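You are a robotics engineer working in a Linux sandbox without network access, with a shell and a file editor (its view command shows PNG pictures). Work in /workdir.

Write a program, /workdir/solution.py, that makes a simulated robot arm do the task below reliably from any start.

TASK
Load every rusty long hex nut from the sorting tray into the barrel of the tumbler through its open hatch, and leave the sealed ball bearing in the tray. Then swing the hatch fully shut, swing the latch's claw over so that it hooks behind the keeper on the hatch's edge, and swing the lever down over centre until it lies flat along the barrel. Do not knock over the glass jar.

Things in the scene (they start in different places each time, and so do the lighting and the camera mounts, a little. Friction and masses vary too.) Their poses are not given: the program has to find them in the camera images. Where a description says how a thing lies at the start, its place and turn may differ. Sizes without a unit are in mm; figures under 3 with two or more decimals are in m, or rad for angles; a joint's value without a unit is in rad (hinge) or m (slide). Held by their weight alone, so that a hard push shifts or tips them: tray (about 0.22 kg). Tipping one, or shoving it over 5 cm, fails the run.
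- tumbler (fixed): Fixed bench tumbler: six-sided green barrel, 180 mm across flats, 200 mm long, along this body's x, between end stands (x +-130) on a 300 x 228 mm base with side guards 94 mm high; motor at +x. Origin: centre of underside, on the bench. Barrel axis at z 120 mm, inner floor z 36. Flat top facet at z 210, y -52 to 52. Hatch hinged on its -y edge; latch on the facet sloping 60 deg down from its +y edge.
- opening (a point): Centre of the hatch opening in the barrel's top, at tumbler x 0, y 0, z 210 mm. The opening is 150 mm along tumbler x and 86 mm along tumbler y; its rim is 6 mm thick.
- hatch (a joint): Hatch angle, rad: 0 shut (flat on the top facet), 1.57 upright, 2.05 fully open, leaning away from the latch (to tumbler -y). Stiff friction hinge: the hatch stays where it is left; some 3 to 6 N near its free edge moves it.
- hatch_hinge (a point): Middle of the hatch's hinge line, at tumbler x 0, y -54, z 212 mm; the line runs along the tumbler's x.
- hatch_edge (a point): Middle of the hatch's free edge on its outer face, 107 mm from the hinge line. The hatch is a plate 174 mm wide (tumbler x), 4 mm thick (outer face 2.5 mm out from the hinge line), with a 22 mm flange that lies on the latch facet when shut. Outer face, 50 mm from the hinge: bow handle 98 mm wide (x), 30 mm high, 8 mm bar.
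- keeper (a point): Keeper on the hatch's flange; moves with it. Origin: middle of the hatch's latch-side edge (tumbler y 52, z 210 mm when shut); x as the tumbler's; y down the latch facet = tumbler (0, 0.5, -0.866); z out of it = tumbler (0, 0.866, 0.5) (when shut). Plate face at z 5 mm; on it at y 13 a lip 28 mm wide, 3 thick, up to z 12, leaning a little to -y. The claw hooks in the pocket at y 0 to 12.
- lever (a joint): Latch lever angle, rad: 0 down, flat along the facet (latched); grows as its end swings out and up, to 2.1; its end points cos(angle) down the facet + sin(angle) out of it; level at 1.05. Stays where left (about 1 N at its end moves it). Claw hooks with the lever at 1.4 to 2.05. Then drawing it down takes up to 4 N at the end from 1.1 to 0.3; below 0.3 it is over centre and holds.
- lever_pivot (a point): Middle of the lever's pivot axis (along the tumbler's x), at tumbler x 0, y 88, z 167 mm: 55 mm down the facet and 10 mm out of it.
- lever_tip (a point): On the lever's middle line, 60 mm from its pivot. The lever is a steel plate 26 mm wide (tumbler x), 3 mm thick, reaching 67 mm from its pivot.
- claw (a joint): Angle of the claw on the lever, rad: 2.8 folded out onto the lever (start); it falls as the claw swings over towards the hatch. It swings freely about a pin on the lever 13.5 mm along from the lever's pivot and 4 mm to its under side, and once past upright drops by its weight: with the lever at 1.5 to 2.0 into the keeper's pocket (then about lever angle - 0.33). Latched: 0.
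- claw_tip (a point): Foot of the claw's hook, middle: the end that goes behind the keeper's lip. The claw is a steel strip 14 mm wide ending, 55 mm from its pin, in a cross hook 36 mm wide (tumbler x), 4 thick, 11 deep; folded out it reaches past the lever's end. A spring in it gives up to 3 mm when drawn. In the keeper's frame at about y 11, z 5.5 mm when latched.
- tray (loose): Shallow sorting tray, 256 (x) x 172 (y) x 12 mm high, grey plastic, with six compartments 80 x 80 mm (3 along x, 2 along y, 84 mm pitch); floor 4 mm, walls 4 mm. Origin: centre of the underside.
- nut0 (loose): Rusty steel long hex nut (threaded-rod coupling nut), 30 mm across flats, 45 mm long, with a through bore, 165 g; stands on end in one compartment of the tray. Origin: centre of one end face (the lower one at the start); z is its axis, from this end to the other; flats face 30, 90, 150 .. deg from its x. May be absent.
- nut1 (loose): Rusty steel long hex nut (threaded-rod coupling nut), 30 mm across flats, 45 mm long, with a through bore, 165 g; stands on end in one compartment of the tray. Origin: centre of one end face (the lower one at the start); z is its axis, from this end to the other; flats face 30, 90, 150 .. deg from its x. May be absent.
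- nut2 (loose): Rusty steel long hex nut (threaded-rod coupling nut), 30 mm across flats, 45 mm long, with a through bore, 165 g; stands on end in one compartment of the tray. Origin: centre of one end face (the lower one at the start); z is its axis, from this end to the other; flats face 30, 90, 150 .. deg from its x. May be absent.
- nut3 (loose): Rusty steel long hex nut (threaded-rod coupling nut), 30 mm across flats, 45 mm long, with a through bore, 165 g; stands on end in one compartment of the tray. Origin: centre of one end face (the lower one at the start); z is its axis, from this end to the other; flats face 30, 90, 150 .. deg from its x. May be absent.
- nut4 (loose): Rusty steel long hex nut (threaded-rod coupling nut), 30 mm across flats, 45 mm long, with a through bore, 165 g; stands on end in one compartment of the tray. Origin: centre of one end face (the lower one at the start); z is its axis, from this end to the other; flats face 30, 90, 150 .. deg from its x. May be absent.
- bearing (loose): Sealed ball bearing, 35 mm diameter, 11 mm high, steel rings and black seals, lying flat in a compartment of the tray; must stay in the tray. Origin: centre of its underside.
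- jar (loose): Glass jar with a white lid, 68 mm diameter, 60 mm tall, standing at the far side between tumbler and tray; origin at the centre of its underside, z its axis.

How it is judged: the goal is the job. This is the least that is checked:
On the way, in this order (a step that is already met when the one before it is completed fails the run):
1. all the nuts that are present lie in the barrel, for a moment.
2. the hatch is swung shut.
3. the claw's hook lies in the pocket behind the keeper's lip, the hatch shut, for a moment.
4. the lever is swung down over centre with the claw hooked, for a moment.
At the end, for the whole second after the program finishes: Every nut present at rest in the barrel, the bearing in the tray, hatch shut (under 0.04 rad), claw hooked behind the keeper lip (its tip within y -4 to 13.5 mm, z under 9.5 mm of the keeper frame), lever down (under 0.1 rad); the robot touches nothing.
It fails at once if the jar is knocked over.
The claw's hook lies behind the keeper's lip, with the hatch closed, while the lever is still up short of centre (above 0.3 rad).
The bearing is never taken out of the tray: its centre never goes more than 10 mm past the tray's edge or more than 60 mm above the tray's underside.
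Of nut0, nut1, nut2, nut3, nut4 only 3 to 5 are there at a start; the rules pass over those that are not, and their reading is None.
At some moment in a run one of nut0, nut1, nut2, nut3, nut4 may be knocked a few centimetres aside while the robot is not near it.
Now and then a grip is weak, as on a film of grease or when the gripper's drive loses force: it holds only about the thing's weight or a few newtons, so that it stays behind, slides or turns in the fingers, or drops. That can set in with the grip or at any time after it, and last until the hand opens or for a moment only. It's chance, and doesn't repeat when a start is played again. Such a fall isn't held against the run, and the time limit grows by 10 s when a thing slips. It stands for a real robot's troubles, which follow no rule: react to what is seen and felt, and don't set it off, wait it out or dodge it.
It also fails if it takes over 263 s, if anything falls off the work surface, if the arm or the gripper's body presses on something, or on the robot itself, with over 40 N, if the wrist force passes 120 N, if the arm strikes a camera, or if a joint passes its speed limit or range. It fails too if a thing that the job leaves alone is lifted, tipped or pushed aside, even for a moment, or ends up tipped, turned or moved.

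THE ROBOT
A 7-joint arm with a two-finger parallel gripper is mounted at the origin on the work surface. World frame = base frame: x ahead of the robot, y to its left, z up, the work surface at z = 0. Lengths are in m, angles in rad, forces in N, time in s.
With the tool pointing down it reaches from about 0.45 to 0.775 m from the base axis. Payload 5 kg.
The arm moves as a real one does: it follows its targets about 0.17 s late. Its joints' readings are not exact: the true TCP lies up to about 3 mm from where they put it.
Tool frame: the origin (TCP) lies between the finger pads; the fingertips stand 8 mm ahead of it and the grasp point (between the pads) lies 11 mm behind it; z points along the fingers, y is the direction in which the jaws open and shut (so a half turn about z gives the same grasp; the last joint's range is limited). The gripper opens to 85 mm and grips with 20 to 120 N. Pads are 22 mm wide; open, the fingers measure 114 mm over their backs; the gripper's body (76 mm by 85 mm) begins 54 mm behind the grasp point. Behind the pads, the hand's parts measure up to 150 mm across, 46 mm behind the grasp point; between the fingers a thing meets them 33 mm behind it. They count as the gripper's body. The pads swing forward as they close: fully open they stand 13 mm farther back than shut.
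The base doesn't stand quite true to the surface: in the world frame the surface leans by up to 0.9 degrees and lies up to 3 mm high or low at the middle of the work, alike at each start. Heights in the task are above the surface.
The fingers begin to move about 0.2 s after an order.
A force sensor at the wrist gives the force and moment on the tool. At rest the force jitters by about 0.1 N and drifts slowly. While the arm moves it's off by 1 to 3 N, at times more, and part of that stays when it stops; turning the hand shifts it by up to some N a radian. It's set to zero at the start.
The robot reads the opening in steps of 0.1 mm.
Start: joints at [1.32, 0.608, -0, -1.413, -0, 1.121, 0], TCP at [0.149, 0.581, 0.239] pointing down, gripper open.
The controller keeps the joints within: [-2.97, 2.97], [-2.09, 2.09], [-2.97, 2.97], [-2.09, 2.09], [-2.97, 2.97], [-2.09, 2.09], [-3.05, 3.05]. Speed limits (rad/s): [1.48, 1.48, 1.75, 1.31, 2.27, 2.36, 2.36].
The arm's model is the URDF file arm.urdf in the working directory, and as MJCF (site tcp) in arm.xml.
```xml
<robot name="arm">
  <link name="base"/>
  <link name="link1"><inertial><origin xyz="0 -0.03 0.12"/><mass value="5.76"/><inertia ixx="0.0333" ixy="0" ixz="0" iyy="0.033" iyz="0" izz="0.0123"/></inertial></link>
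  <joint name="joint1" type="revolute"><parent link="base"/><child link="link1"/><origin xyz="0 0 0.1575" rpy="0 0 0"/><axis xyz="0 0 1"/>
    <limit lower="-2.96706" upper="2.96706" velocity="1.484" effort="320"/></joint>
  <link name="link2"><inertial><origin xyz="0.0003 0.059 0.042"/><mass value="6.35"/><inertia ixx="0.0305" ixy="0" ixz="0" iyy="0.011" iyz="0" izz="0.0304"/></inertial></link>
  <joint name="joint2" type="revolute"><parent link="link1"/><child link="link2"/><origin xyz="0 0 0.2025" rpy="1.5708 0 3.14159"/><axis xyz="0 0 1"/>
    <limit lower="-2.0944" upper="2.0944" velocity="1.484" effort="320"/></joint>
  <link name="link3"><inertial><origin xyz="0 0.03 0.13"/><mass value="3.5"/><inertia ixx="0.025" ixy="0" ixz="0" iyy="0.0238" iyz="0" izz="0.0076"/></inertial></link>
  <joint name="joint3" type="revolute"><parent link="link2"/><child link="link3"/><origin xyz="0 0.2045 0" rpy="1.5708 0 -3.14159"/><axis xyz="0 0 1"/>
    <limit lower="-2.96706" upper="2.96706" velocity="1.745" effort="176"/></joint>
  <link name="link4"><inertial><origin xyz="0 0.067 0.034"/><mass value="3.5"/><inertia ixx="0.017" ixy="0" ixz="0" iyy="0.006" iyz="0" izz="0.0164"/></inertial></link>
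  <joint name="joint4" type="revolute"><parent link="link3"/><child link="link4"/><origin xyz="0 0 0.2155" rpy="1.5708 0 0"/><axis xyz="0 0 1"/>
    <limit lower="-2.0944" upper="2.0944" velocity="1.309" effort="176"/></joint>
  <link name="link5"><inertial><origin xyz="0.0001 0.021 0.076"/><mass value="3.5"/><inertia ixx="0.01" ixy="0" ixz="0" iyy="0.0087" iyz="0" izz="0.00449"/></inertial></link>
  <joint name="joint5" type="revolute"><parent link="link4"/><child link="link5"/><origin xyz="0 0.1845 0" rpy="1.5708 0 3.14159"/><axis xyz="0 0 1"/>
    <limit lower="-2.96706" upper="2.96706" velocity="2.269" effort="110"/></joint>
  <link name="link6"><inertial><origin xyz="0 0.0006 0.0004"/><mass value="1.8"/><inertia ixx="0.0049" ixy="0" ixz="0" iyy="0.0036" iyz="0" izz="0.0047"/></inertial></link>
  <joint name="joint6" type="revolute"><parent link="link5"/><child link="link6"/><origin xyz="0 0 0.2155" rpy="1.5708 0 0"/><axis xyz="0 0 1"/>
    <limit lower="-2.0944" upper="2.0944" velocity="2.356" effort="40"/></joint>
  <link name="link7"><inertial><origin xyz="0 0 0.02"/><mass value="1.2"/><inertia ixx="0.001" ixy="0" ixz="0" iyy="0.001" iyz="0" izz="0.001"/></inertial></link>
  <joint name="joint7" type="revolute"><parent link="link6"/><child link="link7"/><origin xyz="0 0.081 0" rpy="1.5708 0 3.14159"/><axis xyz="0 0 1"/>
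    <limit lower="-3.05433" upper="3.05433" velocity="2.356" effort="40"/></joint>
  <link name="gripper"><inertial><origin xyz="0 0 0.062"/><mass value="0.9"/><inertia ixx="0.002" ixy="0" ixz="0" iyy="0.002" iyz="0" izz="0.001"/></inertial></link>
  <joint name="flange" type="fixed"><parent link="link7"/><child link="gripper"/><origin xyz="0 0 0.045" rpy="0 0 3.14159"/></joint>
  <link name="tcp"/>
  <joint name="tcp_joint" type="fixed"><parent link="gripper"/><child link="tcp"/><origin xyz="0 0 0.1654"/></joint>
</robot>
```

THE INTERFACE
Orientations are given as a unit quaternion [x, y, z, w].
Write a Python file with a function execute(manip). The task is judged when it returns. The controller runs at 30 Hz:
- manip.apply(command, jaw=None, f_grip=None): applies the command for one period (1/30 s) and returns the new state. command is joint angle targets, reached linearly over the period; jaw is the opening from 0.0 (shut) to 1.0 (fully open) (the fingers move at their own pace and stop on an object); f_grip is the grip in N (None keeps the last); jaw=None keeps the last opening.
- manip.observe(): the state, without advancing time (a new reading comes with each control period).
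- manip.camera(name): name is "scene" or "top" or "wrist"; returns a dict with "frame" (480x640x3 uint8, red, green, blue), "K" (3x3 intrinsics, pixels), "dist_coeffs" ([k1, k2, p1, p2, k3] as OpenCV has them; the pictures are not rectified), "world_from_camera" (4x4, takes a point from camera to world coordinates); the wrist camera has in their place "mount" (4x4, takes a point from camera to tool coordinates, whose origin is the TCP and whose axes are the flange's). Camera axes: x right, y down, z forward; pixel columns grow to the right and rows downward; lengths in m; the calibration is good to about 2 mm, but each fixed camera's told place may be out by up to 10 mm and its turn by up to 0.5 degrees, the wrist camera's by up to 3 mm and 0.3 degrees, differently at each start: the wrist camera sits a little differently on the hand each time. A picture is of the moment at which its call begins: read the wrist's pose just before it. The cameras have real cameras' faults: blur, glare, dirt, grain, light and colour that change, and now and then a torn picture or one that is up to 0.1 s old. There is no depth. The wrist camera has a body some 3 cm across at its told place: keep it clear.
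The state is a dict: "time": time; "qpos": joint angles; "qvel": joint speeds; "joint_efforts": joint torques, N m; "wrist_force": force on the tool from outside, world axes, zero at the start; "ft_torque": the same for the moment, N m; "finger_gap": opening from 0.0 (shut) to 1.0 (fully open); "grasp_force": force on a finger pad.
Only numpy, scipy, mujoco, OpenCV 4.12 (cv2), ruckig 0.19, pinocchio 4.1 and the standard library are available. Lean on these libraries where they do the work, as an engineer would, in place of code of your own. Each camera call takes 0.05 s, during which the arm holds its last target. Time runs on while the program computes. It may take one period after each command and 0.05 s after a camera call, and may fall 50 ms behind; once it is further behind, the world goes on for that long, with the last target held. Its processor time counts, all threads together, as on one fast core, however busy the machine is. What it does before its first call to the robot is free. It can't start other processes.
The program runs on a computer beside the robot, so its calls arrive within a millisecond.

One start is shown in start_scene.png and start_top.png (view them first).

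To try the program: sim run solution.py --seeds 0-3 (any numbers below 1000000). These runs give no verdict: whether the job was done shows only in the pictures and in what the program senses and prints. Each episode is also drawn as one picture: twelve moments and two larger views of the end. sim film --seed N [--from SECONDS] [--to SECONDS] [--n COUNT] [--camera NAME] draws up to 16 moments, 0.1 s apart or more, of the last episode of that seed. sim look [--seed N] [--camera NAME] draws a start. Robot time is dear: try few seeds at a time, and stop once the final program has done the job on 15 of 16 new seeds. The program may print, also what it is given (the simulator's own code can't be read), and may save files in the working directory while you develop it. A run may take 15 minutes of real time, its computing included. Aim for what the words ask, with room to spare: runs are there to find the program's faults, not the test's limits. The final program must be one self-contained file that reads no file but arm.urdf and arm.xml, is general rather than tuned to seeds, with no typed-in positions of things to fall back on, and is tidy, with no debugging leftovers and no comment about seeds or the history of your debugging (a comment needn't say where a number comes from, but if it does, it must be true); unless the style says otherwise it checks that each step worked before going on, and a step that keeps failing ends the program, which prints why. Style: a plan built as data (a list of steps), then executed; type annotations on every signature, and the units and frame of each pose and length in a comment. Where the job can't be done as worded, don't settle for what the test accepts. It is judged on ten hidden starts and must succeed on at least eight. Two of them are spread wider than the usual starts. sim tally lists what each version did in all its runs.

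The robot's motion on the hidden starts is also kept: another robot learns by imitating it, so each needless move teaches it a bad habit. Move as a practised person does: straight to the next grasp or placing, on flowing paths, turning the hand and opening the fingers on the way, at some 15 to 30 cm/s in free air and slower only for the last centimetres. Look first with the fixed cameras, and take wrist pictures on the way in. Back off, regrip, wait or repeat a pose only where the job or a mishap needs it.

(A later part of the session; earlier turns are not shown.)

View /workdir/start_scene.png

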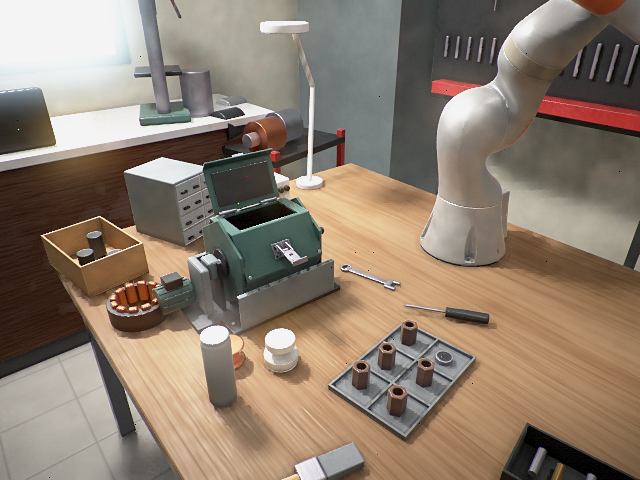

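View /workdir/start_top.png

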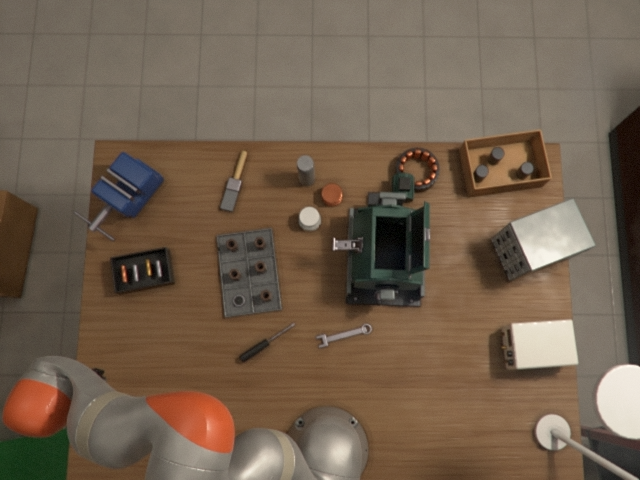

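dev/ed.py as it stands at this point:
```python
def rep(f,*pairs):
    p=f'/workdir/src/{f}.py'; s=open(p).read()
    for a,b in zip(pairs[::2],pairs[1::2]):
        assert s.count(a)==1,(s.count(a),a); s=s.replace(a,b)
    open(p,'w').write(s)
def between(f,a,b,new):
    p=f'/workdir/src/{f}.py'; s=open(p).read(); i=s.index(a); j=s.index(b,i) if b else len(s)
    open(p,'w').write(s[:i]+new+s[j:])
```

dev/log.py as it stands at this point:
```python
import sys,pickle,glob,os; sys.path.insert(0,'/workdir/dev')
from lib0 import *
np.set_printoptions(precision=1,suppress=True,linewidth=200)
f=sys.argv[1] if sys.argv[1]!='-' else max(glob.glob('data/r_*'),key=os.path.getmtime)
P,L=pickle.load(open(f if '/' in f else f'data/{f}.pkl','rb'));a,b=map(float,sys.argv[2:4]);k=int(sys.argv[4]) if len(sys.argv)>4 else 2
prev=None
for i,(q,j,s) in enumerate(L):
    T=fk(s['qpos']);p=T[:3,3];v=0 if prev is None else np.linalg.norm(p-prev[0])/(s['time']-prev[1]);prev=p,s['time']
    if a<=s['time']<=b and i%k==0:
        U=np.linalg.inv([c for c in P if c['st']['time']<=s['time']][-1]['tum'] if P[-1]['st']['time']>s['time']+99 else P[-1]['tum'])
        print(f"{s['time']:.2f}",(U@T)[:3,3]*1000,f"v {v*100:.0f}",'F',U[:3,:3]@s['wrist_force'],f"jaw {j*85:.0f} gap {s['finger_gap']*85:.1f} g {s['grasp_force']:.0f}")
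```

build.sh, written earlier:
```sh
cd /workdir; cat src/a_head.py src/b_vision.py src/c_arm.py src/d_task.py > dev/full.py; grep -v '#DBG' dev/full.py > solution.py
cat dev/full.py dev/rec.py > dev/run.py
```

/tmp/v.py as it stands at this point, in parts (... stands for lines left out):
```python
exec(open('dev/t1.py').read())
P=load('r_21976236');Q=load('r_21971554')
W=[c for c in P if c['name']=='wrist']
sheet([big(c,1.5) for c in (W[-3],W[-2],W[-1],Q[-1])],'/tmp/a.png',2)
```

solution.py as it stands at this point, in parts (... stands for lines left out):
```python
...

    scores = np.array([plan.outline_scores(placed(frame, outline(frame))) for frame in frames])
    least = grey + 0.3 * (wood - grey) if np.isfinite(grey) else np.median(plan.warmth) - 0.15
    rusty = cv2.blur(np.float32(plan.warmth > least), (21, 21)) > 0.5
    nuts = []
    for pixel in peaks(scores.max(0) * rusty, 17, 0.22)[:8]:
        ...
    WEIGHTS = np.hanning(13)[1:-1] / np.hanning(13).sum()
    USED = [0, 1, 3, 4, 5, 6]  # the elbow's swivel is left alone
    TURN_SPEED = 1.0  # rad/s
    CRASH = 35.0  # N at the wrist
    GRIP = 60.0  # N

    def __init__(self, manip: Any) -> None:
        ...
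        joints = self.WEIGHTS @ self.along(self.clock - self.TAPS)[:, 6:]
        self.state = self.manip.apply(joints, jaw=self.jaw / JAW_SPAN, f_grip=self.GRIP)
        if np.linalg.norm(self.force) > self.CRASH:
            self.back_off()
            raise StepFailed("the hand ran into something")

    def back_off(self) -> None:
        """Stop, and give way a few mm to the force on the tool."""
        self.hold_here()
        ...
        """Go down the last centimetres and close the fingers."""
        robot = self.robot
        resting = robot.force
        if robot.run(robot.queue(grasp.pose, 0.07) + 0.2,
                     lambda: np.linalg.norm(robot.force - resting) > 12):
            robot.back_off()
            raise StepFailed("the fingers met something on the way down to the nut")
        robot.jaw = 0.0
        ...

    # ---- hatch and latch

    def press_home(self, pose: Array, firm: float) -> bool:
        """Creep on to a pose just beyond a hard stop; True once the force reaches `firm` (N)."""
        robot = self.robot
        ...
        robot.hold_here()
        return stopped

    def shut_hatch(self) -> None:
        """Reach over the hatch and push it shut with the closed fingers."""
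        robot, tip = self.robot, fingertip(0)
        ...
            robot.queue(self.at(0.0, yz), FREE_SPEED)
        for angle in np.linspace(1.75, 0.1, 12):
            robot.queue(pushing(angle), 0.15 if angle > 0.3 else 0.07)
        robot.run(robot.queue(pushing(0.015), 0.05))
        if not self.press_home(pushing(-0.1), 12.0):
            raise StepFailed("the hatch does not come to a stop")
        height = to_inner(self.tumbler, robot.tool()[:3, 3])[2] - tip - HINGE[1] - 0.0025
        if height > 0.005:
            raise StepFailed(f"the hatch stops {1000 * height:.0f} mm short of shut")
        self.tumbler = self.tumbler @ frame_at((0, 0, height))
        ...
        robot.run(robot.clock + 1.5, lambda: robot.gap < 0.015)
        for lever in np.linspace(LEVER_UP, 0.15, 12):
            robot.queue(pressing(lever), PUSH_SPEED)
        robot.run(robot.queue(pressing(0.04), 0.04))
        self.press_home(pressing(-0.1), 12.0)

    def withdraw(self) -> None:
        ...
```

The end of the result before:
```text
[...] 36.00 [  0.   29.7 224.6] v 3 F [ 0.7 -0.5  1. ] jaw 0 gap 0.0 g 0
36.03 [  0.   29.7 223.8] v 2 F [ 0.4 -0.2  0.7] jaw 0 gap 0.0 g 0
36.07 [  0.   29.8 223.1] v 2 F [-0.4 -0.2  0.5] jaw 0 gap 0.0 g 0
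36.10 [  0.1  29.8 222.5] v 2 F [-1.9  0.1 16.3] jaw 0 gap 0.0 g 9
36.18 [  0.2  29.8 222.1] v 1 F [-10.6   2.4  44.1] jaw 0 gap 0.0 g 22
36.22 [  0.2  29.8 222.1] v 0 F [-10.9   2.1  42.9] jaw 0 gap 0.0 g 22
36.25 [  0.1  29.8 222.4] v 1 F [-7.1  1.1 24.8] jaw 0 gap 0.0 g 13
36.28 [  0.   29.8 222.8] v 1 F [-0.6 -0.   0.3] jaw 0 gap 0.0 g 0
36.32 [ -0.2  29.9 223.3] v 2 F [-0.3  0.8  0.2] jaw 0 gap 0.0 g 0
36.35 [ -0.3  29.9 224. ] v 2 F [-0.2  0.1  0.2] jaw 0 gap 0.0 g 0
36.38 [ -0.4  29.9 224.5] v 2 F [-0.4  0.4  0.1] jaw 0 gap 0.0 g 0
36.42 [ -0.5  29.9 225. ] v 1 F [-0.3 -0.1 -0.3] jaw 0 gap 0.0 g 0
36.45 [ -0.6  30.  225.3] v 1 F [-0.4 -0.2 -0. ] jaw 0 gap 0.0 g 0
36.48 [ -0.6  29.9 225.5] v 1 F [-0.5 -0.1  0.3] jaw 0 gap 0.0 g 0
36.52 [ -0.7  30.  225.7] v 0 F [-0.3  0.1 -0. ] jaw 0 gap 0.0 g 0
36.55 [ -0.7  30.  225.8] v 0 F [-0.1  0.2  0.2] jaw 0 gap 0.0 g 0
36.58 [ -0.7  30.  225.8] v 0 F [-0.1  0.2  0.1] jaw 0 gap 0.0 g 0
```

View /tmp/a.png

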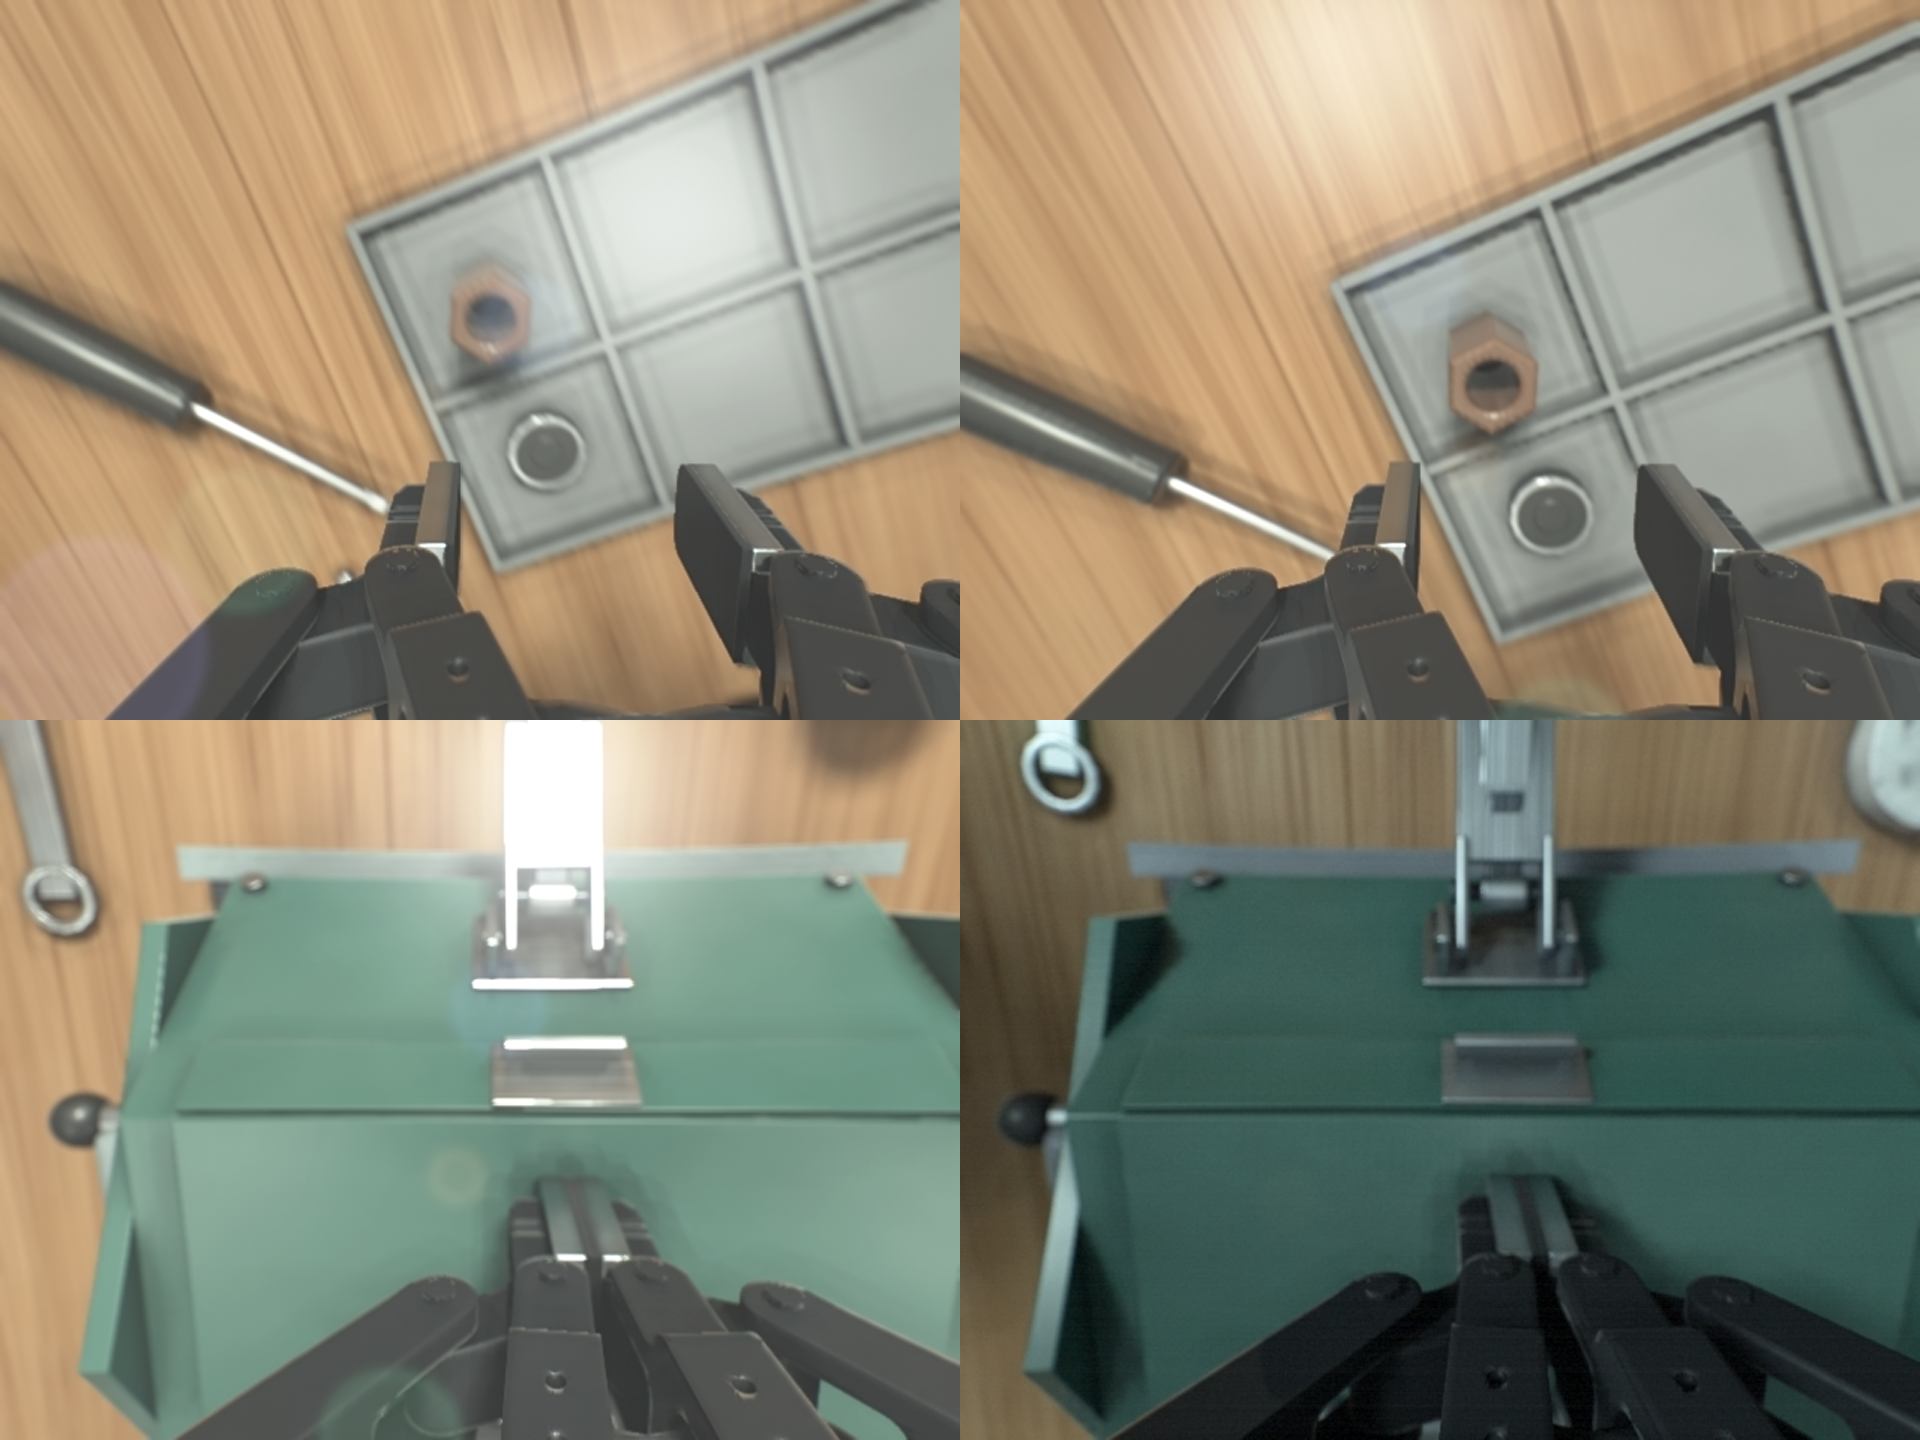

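```bash
cd /workdir; python - <<'E'
import sys; sys.path.insert(0,'dev')
from ed import *
rep('c_arm','GRIP = 60.0','GRIP = 50.0','CRASH = 35.0','CRASH = 38.0','''            self.back_off()
            raise''','''            self.give_way(0.004, 0.4)
            raise''')
between('c_arm','    def back_off','    def run','''    def give_way(self, distance: float, duration: float) -> None:
        """Drop the path, and yield to the force on the tool by `distance` (m) for `duration` (s)."""
        self.hold_here()
        pose = self.goal + np.r_[distance * unit(self.force), 0, 0]
        joints = self.solve(pose)
        if joints is not None:
            self.path = [np.r_[self.clock, pose, joints]]
        for _ in range(round(duration / self.PERIOD)):
            self.state = self.manip.apply(self.path[0][6:], jaw=self.jaw / JAW_SPAN, f_grip=self.GRIP)

''')
rep('d_task','robot.back_off()','robot.give_way(0.004, 0.2)','''        if robot.run(robot.queue(grasp.pose, 0.07) + 0.2,
''','''        arrival = robot.queue(grasp.pose, 0.07)
        robot.queue(grasp.backed(0.001), 0.004)  # cancels the arm's creep as the pads close
        if robot.run(arrival + 0.22,
''')
between('d_task','    def press_home','    def shut_hatch','''    def press_home(self, pose: Array, firm: float) -> Array | None:
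        """Creep towards a pose beyond a hard stop until the force reaches `firm` (N).

        Returns where the TCP stopped (m, tumbler frame), or None if it met no stop.
        """
        robot = self.robot
        if not robot.run(robot.queue(pose, 0.012) + Robot.DELAY,
                         lambda: np.linalg.norm(robot.force) > firm):
            return None
        stop = to_inner(self.tumbler, robot.tool()[:3, 3])
        print(f"{robot.state['time']:.1f} press", robot.force, 1000 * stop)  #DBG
        robot.give_way(0.002, 0.07)
        return stop

''')
rep('d_task','''        robot.run(robot.queue(pushing(0.015), 0.05))
        if not self.press_home(pushing(-0.1), 12.0):
''','''        robot.run(robot.queue(pushing(0.04), 0.05))
        stop = self.press_home(pushing(-0.1), 10.0)
        if stop is None:
''','to_inner(self.tumbler, robot.tool()[:3, 3])[2] - tip','stop[2] - tip','if height > 0.005','if height > 0.006','robot.queue(pressing(0.04), 0.04)','robot.queue(pressing(0.08), 0.04)','pressing(-0.1), 12.0','pressing(-0.15), 12.0')
rep('b_vision','(21, 21)) > 0.5','(21, 21)) > 0.25')
E
sh dev/build.sh; sim run dev/run.py --seeds 1; python dev/log.py - 24 40 2;  cat > /tmp/v.py <<'E'
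exec(open('dev/t1.py').read())
P=load(max(glob.glob('data/r_*'),key=os.path.getmtime)[5:-4])
sheet([big(c,1) for c in P[-6:]],'/tmp/a.png',3)
E
python /tmp/v.py
```

View /tmp/a.png

```text
seed 1: ran (35.08 s)
  peaks (forces smoothed over 0.04 s; joint_speed as a share of its limit): {'wrist_N': 27.81, 'joint_speed': 0.57}
  printed:
    tray [ 0.012 -0.02  -0.002] 0.8950860500335693
    2.9 nuts [(617, 82, 24, 'S', 0.8), (545, 181, 24, 'S', 0.78), (627, 173, 24, 'S', 0.73)] 0
    3.5 nuts [(618, 82, 24, 'S', 0.86), (546, 181, 24, 'S', 0.79)] 1
    4.7 grip 0.029129918032786885 49.96692717075348 [0.618 0.082 0.026 1.024 0.   ]
    tumbler [ 0.293  1.59  -1.262] [-0.    -0.002  1.   ] [ 0.489 -0.21  -0.003] 0.7388923764228821
    7.9 loaded
    10.0 nuts [(626, 174, 24, 'S', 0.74), (546, 180, 24, 'S', 0.7)] 0
    10.3 nuts [(628, 173, 24, 'S', 0.83), (547, 180, 24, 'S', 0.83)] 0
    11.5 grip 0.029129918032786885 49.097925836686045 [0.547 0.18  0.026 1.471 0.   ]
    14.4 loaded
    16.5 nuts [(627, 173, 24, 'S', 0.66)] 0
    16.8 nuts [(627, 172, 24, 'S', 0.82)] 0
    18.0 grip 0.029129918032786885 50.0447007548064 [0.627 0.172 0.026 1.977 0.   ]
    20.9 loaded
    24.5 press [-3.     2.027 20.636] [  0.118  29.744 223.234]
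    latch [ 1.288  0.855 -0.002] 0.6831786632537842
    latch [-1.967 -0.655 -0.017] 0.8744534254074097
    lever 0.7499999999999996 2.8 0.78753227
    32.4 press [-2.446 11.166 12.811] [  0.107 122.729 128.763]
    Done: 3 nuts loaded, hatch shut, latch fastened.
    r_21990026
seed 1 drawn, picture: /workdir/pics/film_23_1.png
1 run
24.03 [  0.8  26.9 237.2] v 7 F [1.6 0.2 0.6] jaw 0 gap 0.0 g 0
24.10 [  0.8  27.7 233.3] v 6 F [ 0.3 -0.2  0.5] jaw 0 gap 0.0 g 0
24.17 [  0.8  28.2 230. ] v 5 F [0.6 0.3 1. ] jaw 0 gap 0.0 g 0
24.23 [  0.7  28.6 227.6] v 3 F [0.6 0.2 0.5] jaw 0 gap 0.0 g 0
24.30 [  0.7  28.8 225.9] v 2 F [ 1.3 -0.3  0.8] jaw 0 gap 0.0 g 0
24.37 [  0.7  28.8 224.7] v 2 F [ 0.8 -0.2  0.4] jaw 0 gap 0.0 g 0
24.43 [  0.7  28.9 223.7] v 1 F [ 0.7 -0.   0.6] jaw 0 gap 0.0 g 0
24.50 [  0.8  28.9 222.8] v 1 F [1.1 0.2 4. ] jaw 0 gap 0.0 g 3
24.57 [  0.9  28.9 222.4] v 0 F [-6.   3.  30.9] jaw 0 gap 0.0 g 15
24.68 [  0.7  29.  223.1] v 1 F [ 0.8  0.9 -0.1] jaw 0 gap 0.0 g 0
24.75 [  0.6  29.1 223.8] v 1 F [ 1.   0.9 -0.7] jaw 0 gap 0.0 g 0
24.82 [  0.5  29.5 224.7] v 2 F [ 0.6  0.4 -0.8] jaw 0 gap 0.0 g 0
24.88 [  0.7  31.  226.7] v 5 F [ 0.6 -0.5 -0.9] jaw 0 gap 0.0 g 0
24.95 [  0.9  34.4 230.3] v 9 F [ 0.8 -0.7 -1.4] jaw 0 gap 0.0 g 0
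25.02 [  1.2  40.5 234.8] v 12 F [ 0.8 -2.8  0.3] jaw 0 gap 0.0 g 0
25.08 [  1.4  49.  238.8] v 15 F [ 1.7 -1.1  2.3] jaw 0 gap 0.0 g 0
25.15 [  1.3  59.7 241.3] v 17 F [2.4 0.5 1.2] jaw 0 gap 0.0 g 0
25.22 [  1.1  71.6 242.6] v 18 F [1.5 0.2 1.2] jaw 0 gap 0.0 g 0
25.28 [  0.9  84.1 243.1] v 19 F [0.7 0.5 1.1] jaw 0 gap 0.0 g 0
25.35 [  0.7  96.8 243.3] v 19 F [0.1 1.4 0.3] jaw 0 gap 0.0 g 0
25.47 [  0.9 117.6 243.5] v 17 F [0.3 3.9 0.5] jaw 0 gap 0.0 g 0
25.53 [  1.2 126.  243.9] v 12 F [ 0.6  1.3 -0.8] jaw 0 gap 0.0 g 0
25.60 [  1.5 133.1 243.6] v 10 F [0.4 2.6 0.7] jaw 0 gap 0.0 g 0
25.67 [  1.7 138.3 242. ] v 8 F [1.  1.4 1.1] jaw 0 gap 0.0 g 0
25.73 [  1.9 143.1 237.8] v 10 F [ 1.1 -0.3  1.2] jaw 0 gap 0.0 g 0
25.80 [  1.8 148.7 231.1] v 14 F [-0.6  0.8  0.9] jaw 0 gap 0.0 g 0
25.87 [  1.7 155.2 222.4] v 17 F [1.5 2.  1.3] jaw 0 gap 0.0 g 0
25.93 [  1.6 162.3 212.5] v 19 F [1.2 1.6 1.3] jaw 0 gap 0.0 g 0
26.00 [  1.4 169.7 202.1] v 19 F [-0.5  2.3  1.6] jaw 0 gap 0.0 g 0
26.07 [  1.2 177.3 191.4] v 20 F [4.  1.4 2.1] jaw 0 gap 0.0 g 0
26.13 [  0.9 184.4 180.6] v 19 F [0.2 1.1 0.4] jaw 0 gap 0.0 g 0
26.20 [  0.6 189.9 169.5] v 18 F [1.7 3.1 0.7] jaw 0 gap 0.0 g 0
26.27 [  0.2 192.8 158. ] v 18 F [2.1 1.6 0.6] jaw 0 gap 0.0 g 0
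26.33 [ -0.2 192.5 146.2] v 18 F [1.3 3.6 0.6] jaw 0 gap 0.0 g 0
26.40 [ -0.4 189.9 134.7] v 17 F [-0.4  2.1 -1.2] jaw 0 gap 0.0 g 0
26.47 [ -0.5 186.1 124.8] v 15 F [ 0.4  4.7 -2.9] jaw 0 gap 0.0 g 0
26.53 [ -0.5 181.7 117.7] v 11 F [-0.5  2.3 -2.5] jaw 0 gap 0.0 g 0
26.60 [ -0.4 177.1 114.1] v 8 F [ 0.3  3.9 -2.3] jaw 0 gap 0.0 g 0
26.67 [ -0.2 172.3 113.2] v 7 F [ 0.1  3.2 -1. ] jaw 0 gap 0.0 g 0
26.73 [ -0.1 167.4 113.9] v 7 F [-0.6  2.3  1. ] jaw 0 gap 0.0 g 0
26.80 [ -0.1 162.5 115.4] v 8 F [-0.3  2.2  0.9] jaw 0 gap 0.0 g 0
26.87 [  0.  157.7 117.2] v 8 F [-0.   2.7  0.6] jaw 0 gap 0.0 g 0
26.93 [  0.  153.2 119.4] v 7 F [0.1 3.2 1.3] jaw 0 gap 0.0 g 0
27.00 [  0.  149.9 121.8] v 6 F [0.5 2.4 0.7] jaw 0 gap 0.0 g 0
27.07 [ -0.  148.1 125. ] v 5 F [0.2 2.8 0.4] jaw 0 gap 0.0 g 0
27.13 [ -0.1 148.  128.7] v 6 F [0.7 1.7 0.4] jaw 0 gap 0.0 g 0
27.20 [ -0.1 148.9 133. ] v 7 F [0.7 2.3 0.5] jaw 0 gap 0.0 g 0
27.27 [ -0.  150.4 137.6] v 7 F [-0.1  3.  -0.5] jaw 0 gap 0.0 g 1
27.33 [ -0.1 151.7 142.6] v 8 F [ 0.8  2.7 -0.7] jaw 0 gap 0.0 g 0
27.40 [ -0.1 152.8 147.6] v 8 F [ 0.4  3.1 -0.4] jaw 0 gap 0.0 g 0
27.47 [ -0.1 153.6 152.8] v 8 F [-0.   2.6 -1.9] jaw 0 gap 0.0 g 0
27.53 [ -0. 154. 158.] v 8 F [1.3 1.8 0.2] jaw 0 gap 0.0 g 0
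27.60 [ -0.  154.  163.3] v 8 F [ 1.4  2.9 -0.8] jaw 0 gap 0.0 g 0
27.67 [ -0.  153.5 168.5] v 8 F [ 1.2  1.7 -0.1] jaw 0 gap 0.0 g 0
27.73 [ -0.1 152.6 173.7] v 8 F [-0.   2.2 -1.6] jaw 0 gap 0.0 g 0
27.80 [ -0.1 151.2 178.7] v 8 F [-1.1  1.3 -0.5] jaw 31 gap 0.0 g 0
27.87 [ -0.1 149.4 183.7] v 8 F [-1.1  2.3 -1.1] jaw 31 gap 0.0 g 1
27.93 [ -0.1 147.4 188.2] v 7 F [-0.1  2.6  0.5] jaw 31 gap 0.0 g 1
28.00 [  0.1 145.6 192. ] v 6 F [2.1 2.  0.4] jaw 31 gap 8.3 g 1
28.07 [  0.1 144.1 194.8] v 4 F [2.2 2.4 0.4] jaw 31 gap 18.2 g 1
28.13 [ -0.  143.2 196.4] v 2 F [-0.1  3.1  0.6] jaw 31 gap 28.1 g 1
28.25 [  0.  142.5 197.6] v 1 F [0.8 1.7 0.4] jaw 31 gap 31.0 g 0
28.32 [  0.  142.4 197.9] v 0 F [0.9 1.7 0.3] jaw 31 gap 31.0 g 0
28.38 [ -0.  142.4 198.2] v 1 F [0.8 1.5 0. ] jaw 31 gap 31.0 g 0
28.45 [ -0.  142.4 199.2] v 2 F [ 0.8  1.6 -0.3] jaw 31 gap 31.0 g 0
28.52 [ -0.  142.3 201.2] v 3 F [1.4 2.2 0.7] jaw 31 gap 31.0 g 0
28.58 [ -0.1 141.9 204.2] v 5 F [0.8 2.1 0.3] jaw 31 gap 31.0 g 0
28.65 [ -0.2 140.7 207.6] v 6 F [0.2 1.8 0.9] jaw 31 gap 31.0 g 0
28.72 [ -0.5 138.3 210.9] v 6 F [0.4 2.8 0.8] jaw 31 gap 31.0 g 0
28.78 [ -0.7 134.9 213.9] v 7 F [2.1 3.3 2.1] jaw 31 gap 31.0 g 0
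28.85 [ -1.  130.8 216.5] v 7 F [1.2 1.5 1.1] jaw 31 gap 31.0 g 0
28.92 [ -1.2 126.3 218.7] v 8 F [-0.3  1.4  1.6] jaw 31 gap 31.0 g 0
28.98 [ -1.3 121.5 220.4] v 8 F [0.1 1.9 1.1] jaw 31 gap 31.0 g 0
29.05 [ -1.5 116.5 221.7] v 8 F [ 1.8  2.  -0. ] jaw 31 gap 31.0 g 0
29.12 [ -1.5 111.4 222.5] v 8 F [1.6 1.4 0.2] jaw 31 gap 31.0 g 0
29.18 [ -1.5 106.2 222.9] v 8 F [-0.7  1.4  1.2] jaw 31 gap 31.0 g 0
29.25 [ -1.4 101.3 223. ] v 7 F [-0.4  0.9 -0.4] jaw 31 gap 31.0 g 0
29.32 [ -1.1  97.1 223. ] v 6 F [-0.2 -1.3  0.4] jaw 31 gap 31.0 g 0
29.38 [ -0.7  94.2 223. ] v 4 F [0.2 0.2 0.3] jaw 31 gap 31.0 g 0
29.45 [ -0.4  92.4 223. ] v 2 F [ 0.8 -0.1  0.4] jaw 31 gap 31.0 g 0
29.62 [ -0.1  91.2 223.1] v 1 F [0.9 0.7 0.4] jaw 0 gap 31.0 g 0
29.68 [ -0.1  91.1 223.1] v 0 F [0.8 0.8 0.2] jaw 0 gap 31.0 g 0
29.75 [ -0.   91.3 223.1] v 0 F [0.7 0.6 0.5] jaw 0 gap 31.0 g 0
29.82 [ -0.   91.8 223.2] v 1 F [ 0.6  0.4 -0.1] jaw 0 gap 27.4 g 0
29.88 [  0.   93.1 223.4] v 2 F [0.9 0.3 0.1] jaw 0 gap 17.8 g 0
29.95 [  0.   95.1 223.7] v 3 F [ 1.1  0.5 -0.1] jaw 0 gap 7.8 g 0
30.02 [  0.1  97.8 224.1] v 4 F [1.3 0.8 0.3] jaw 0 gap 0.2 g 0
30.08 [  0.1 100.8 224.5] v 5 F [0.9 0.6 0.3] jaw 0 gap 0.0 g 0
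30.15 [  0.1 104.  224.9] v 5 F [0.2 0.6 0.7] jaw 0 gap 0.0 g 0
30.22 [  0.2 107.5 224.8] v 5 F [0.7 1.  0.3] jaw 0 gap 0.0 g 0
30.28 [  0.1 111.2 224. ] v 6 F [0.7 0.5 0.9] jaw 0 gap 0.0 g 0
30.35 [  0.1 115.2 222.3] v 7 F [1.6 0.  0.7] jaw 0 gap 0.0 g 0
30.42 [ -0.  119.2 219.9] v 7 F [ 1.5  0.6 -0.2] jaw 0 gap 0.0 g 0
30.48 [ -0.1 123.2 216.9] v 8 F [1.3 0.6 0.9] jaw 0 gap 0.0 g 0
30.55 [ -0.2 127.  213.5] v 8 F [ 0.8 -1.2 -0.4] jaw 0 gap 0.0 g 1
30.62 [ -0.2 130.5 209.6] v 8 F [ 1.1 -1.4  2. ] jaw 0 gap 0.0 g 1
30.68 [ -0.2 133.7 205.5] v 8 F [ 0.9 -0.2  1.1] jaw 0 gap 0.0 g 1
30.75 [ -0.3 136.5 201. ] v 8 F [-0.8 -0.8 -0.2] jaw 0 gap 0.0 g 1
30.82 [ -0.3 138.8 196.3] v 8 F [ 0.2 -1.9  1.3] jaw 0 gap 0.0 g 1
30.88 [ -0.3 140.8 191.5] v 8 F [ 0.1 -0.   1.4] jaw 0 gap 0.0 g 1
30.95 [ -0.3 142.1 186.5] v 8 F [ 2.2 -4.9  0.8] jaw 0 gap 0.0 g 2
31.02 [ -0.3 143.  181.4] v 8 F [ 1.8 -5.3  1.2] jaw 0 gap 0.0 g 2
31.08 [ -0.3 143.4 176.2] v 8 F [ 3.3 -4.7  2.8] jaw 0 gap 0.0 g 2
31.15 [ -0.3 143.4 171. ] v 8 F [ 1.8 -4.4  3.1] jaw 0 gap 0.0 g 2
31.22 [ -0.3 142.9 165.8] v 8 F [ 1.5 -3.6  4.7] jaw 0 gap 0.0 g 2
31.28 [ -0.3 142.  160.6] v 8 F [ 2.7 -2.5  4.9] jaw 0 gap 0.0 g 2
31.35 [ -0.3 140.6 155.5] v 8 F [ 1.9 -1.8  5. ] jaw 0 gap 0.0 g 2
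31.42 [ -0.4 138.8 150.6] v 8 F [ 1.5 -1.2  5. ] jaw 0 gap 0.0 g 1
31.48 [ -0.4 136.6 145.9] v 8 F [1.4 1.4 2.8] jaw 0 gap 0.0 g 1
31.55 [ -0.4 134.3 141.7] v 7 F [0.6 2.2 1.3] jaw 0 gap 0.0 g 0
31.62 [ -0.4 132.1 138.2] v 6 F [ 0.8  2.2 -0.7] jaw 0 gap 0.0 g 0
31.68 [ -0.3 130.4 135.8] v 4 F [ 0.5  1.5 -0.6] jaw 0 gap 0.0 g 0
31.75 [ -0.2 129.  134.1] v 3 F [0.3 1.7 0.4] jaw 0 gap 0.0 g 0
31.82 [ -0.1 128.  133.1] v 2 F [-0.   2.   0.8] jaw 0 gap 0.0 g 0
31.88 [ -0.1 127.1 132.3] v 2 F [0.5 1.7 0.7] jaw 0 gap 0.0 g 0
31.95 [ -0.  126.4 131.7] v 1 F [0.3 2.3 0.5] jaw 0 gap 0.0 g 0
32.02 [ -0.  125.7 131.2] v 1 F [0.3 1.9 0.5] jaw 0 gap 0.0 g 0
32.08 [ -0.  125.1 130.6] v 1 F [0.5 2.  0. ] jaw 0 gap 0.0 g 0
32.15 [ -0.  124.4 130.1] v 1 F [0.5 1.7 0.3] jaw 0 gap 0.0 g 0
32.22 [ -0.  123.8 129.6] v 1 F [-0.   1.6  0.5] jaw 0 gap 0.0 g 0
32.28 [  0.  123.2 129.1] v 1 F [0.2 3.3 2.5] jaw 0 gap 0.0 g 1
32.35 [  0.1 122.7 128.8] v 1 F [-2.4 11.2 12.8] jaw 0 gap -0.0 g 7
32.42 [  0.2 122.5 128.5] v 0 F [-3.8 15.4 17.9] jaw 0 gap -0.0 g 10
32.48 [  0.1 123.1 129.1] v 1 F [-1.3  6.2  3.1] jaw 0 gap -0.0 g 2
32.55 [ -0.1 123.5 129.6] v 1 F [0.3 1.9 0.7] jaw 0 gap 0.0 g 0
32.62 [ -0.1 123.9 130.2] v 1 F [0.2 1.6 0.1] jaw 0 gap 0.0 g 0
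32.68 [ -0.2 124.8 131.4] v 3 F [ 0.3  1.3 -0. ] jaw 0 gap 0.0 g 0
32.75 [ -0.2 126.9 134.2] v 6 F [-0.4  1.   0.7] jaw 0 gap 0.0 g 0
32.82 [ -0.1 130.2 138.8] v 9 F [ 0.8  2.  -0.9] jaw 0 gap 0.0 g 0
32.88 [  0.  134.6 145. ] v 12 F [0.9 3.2 1.3] jaw 0 gap 0.0 g 0
32.95 [  0.1 139.  152.5] v 13 F [0.4 3.7 1.4] jaw 0 gap 0.0 g 0
33.02 [  0.1 142.  161.2] v 14 F [-1.2  4.3  0.8] jaw 0 gap 0.0 g 0
33.08 [  0.  142.7 171.1] v 15 F [-0.2  1.7  0.2] jaw 0 gap 0.0 g 0
33.15 [ -0.  141.3 182.2] v 17 F [-1.1  4.3  0.7] jaw 0 gap 0.0 g 0
33.22 [ -0.1 138.2 194. ] v 19 F [-0.1  1.9  1.8] jaw 0 gap 0.0 g 0
33.28 [ -0.2 134.4 206.1] v 19 F [2.8 0.4 2. ] jaw 0 gap 0.0 g 0
33.35 [ -0.2 130.3 218.1] v 19 F [0.  1.1 1.3] jaw 0 gap 0.0 g 0
33.42 [ -0.1 126.5 229.2] v 17 F [-0.4  1.1  1. ] jaw 0 gap 0.0 g 0
33.48 [ -0.  123.6 238. ] v 13 F [0.1 0.8 2.1] jaw 0 gap 0.0 g 0
33.55 [  0.  121.7 243.8] v 8 F [-0.7  1.5  1.3] jaw 0 gap 0.0 g 0
33.62 [  0.1 120.7 247.1] v 4 F [0.5 0.9 1.5] jaw 0 gap 0.0 g 0
33.68 [  0.  120.3 248.7] v 2 F [0.7 1.6 1.3] jaw 0 gap 0.0 g 0
```

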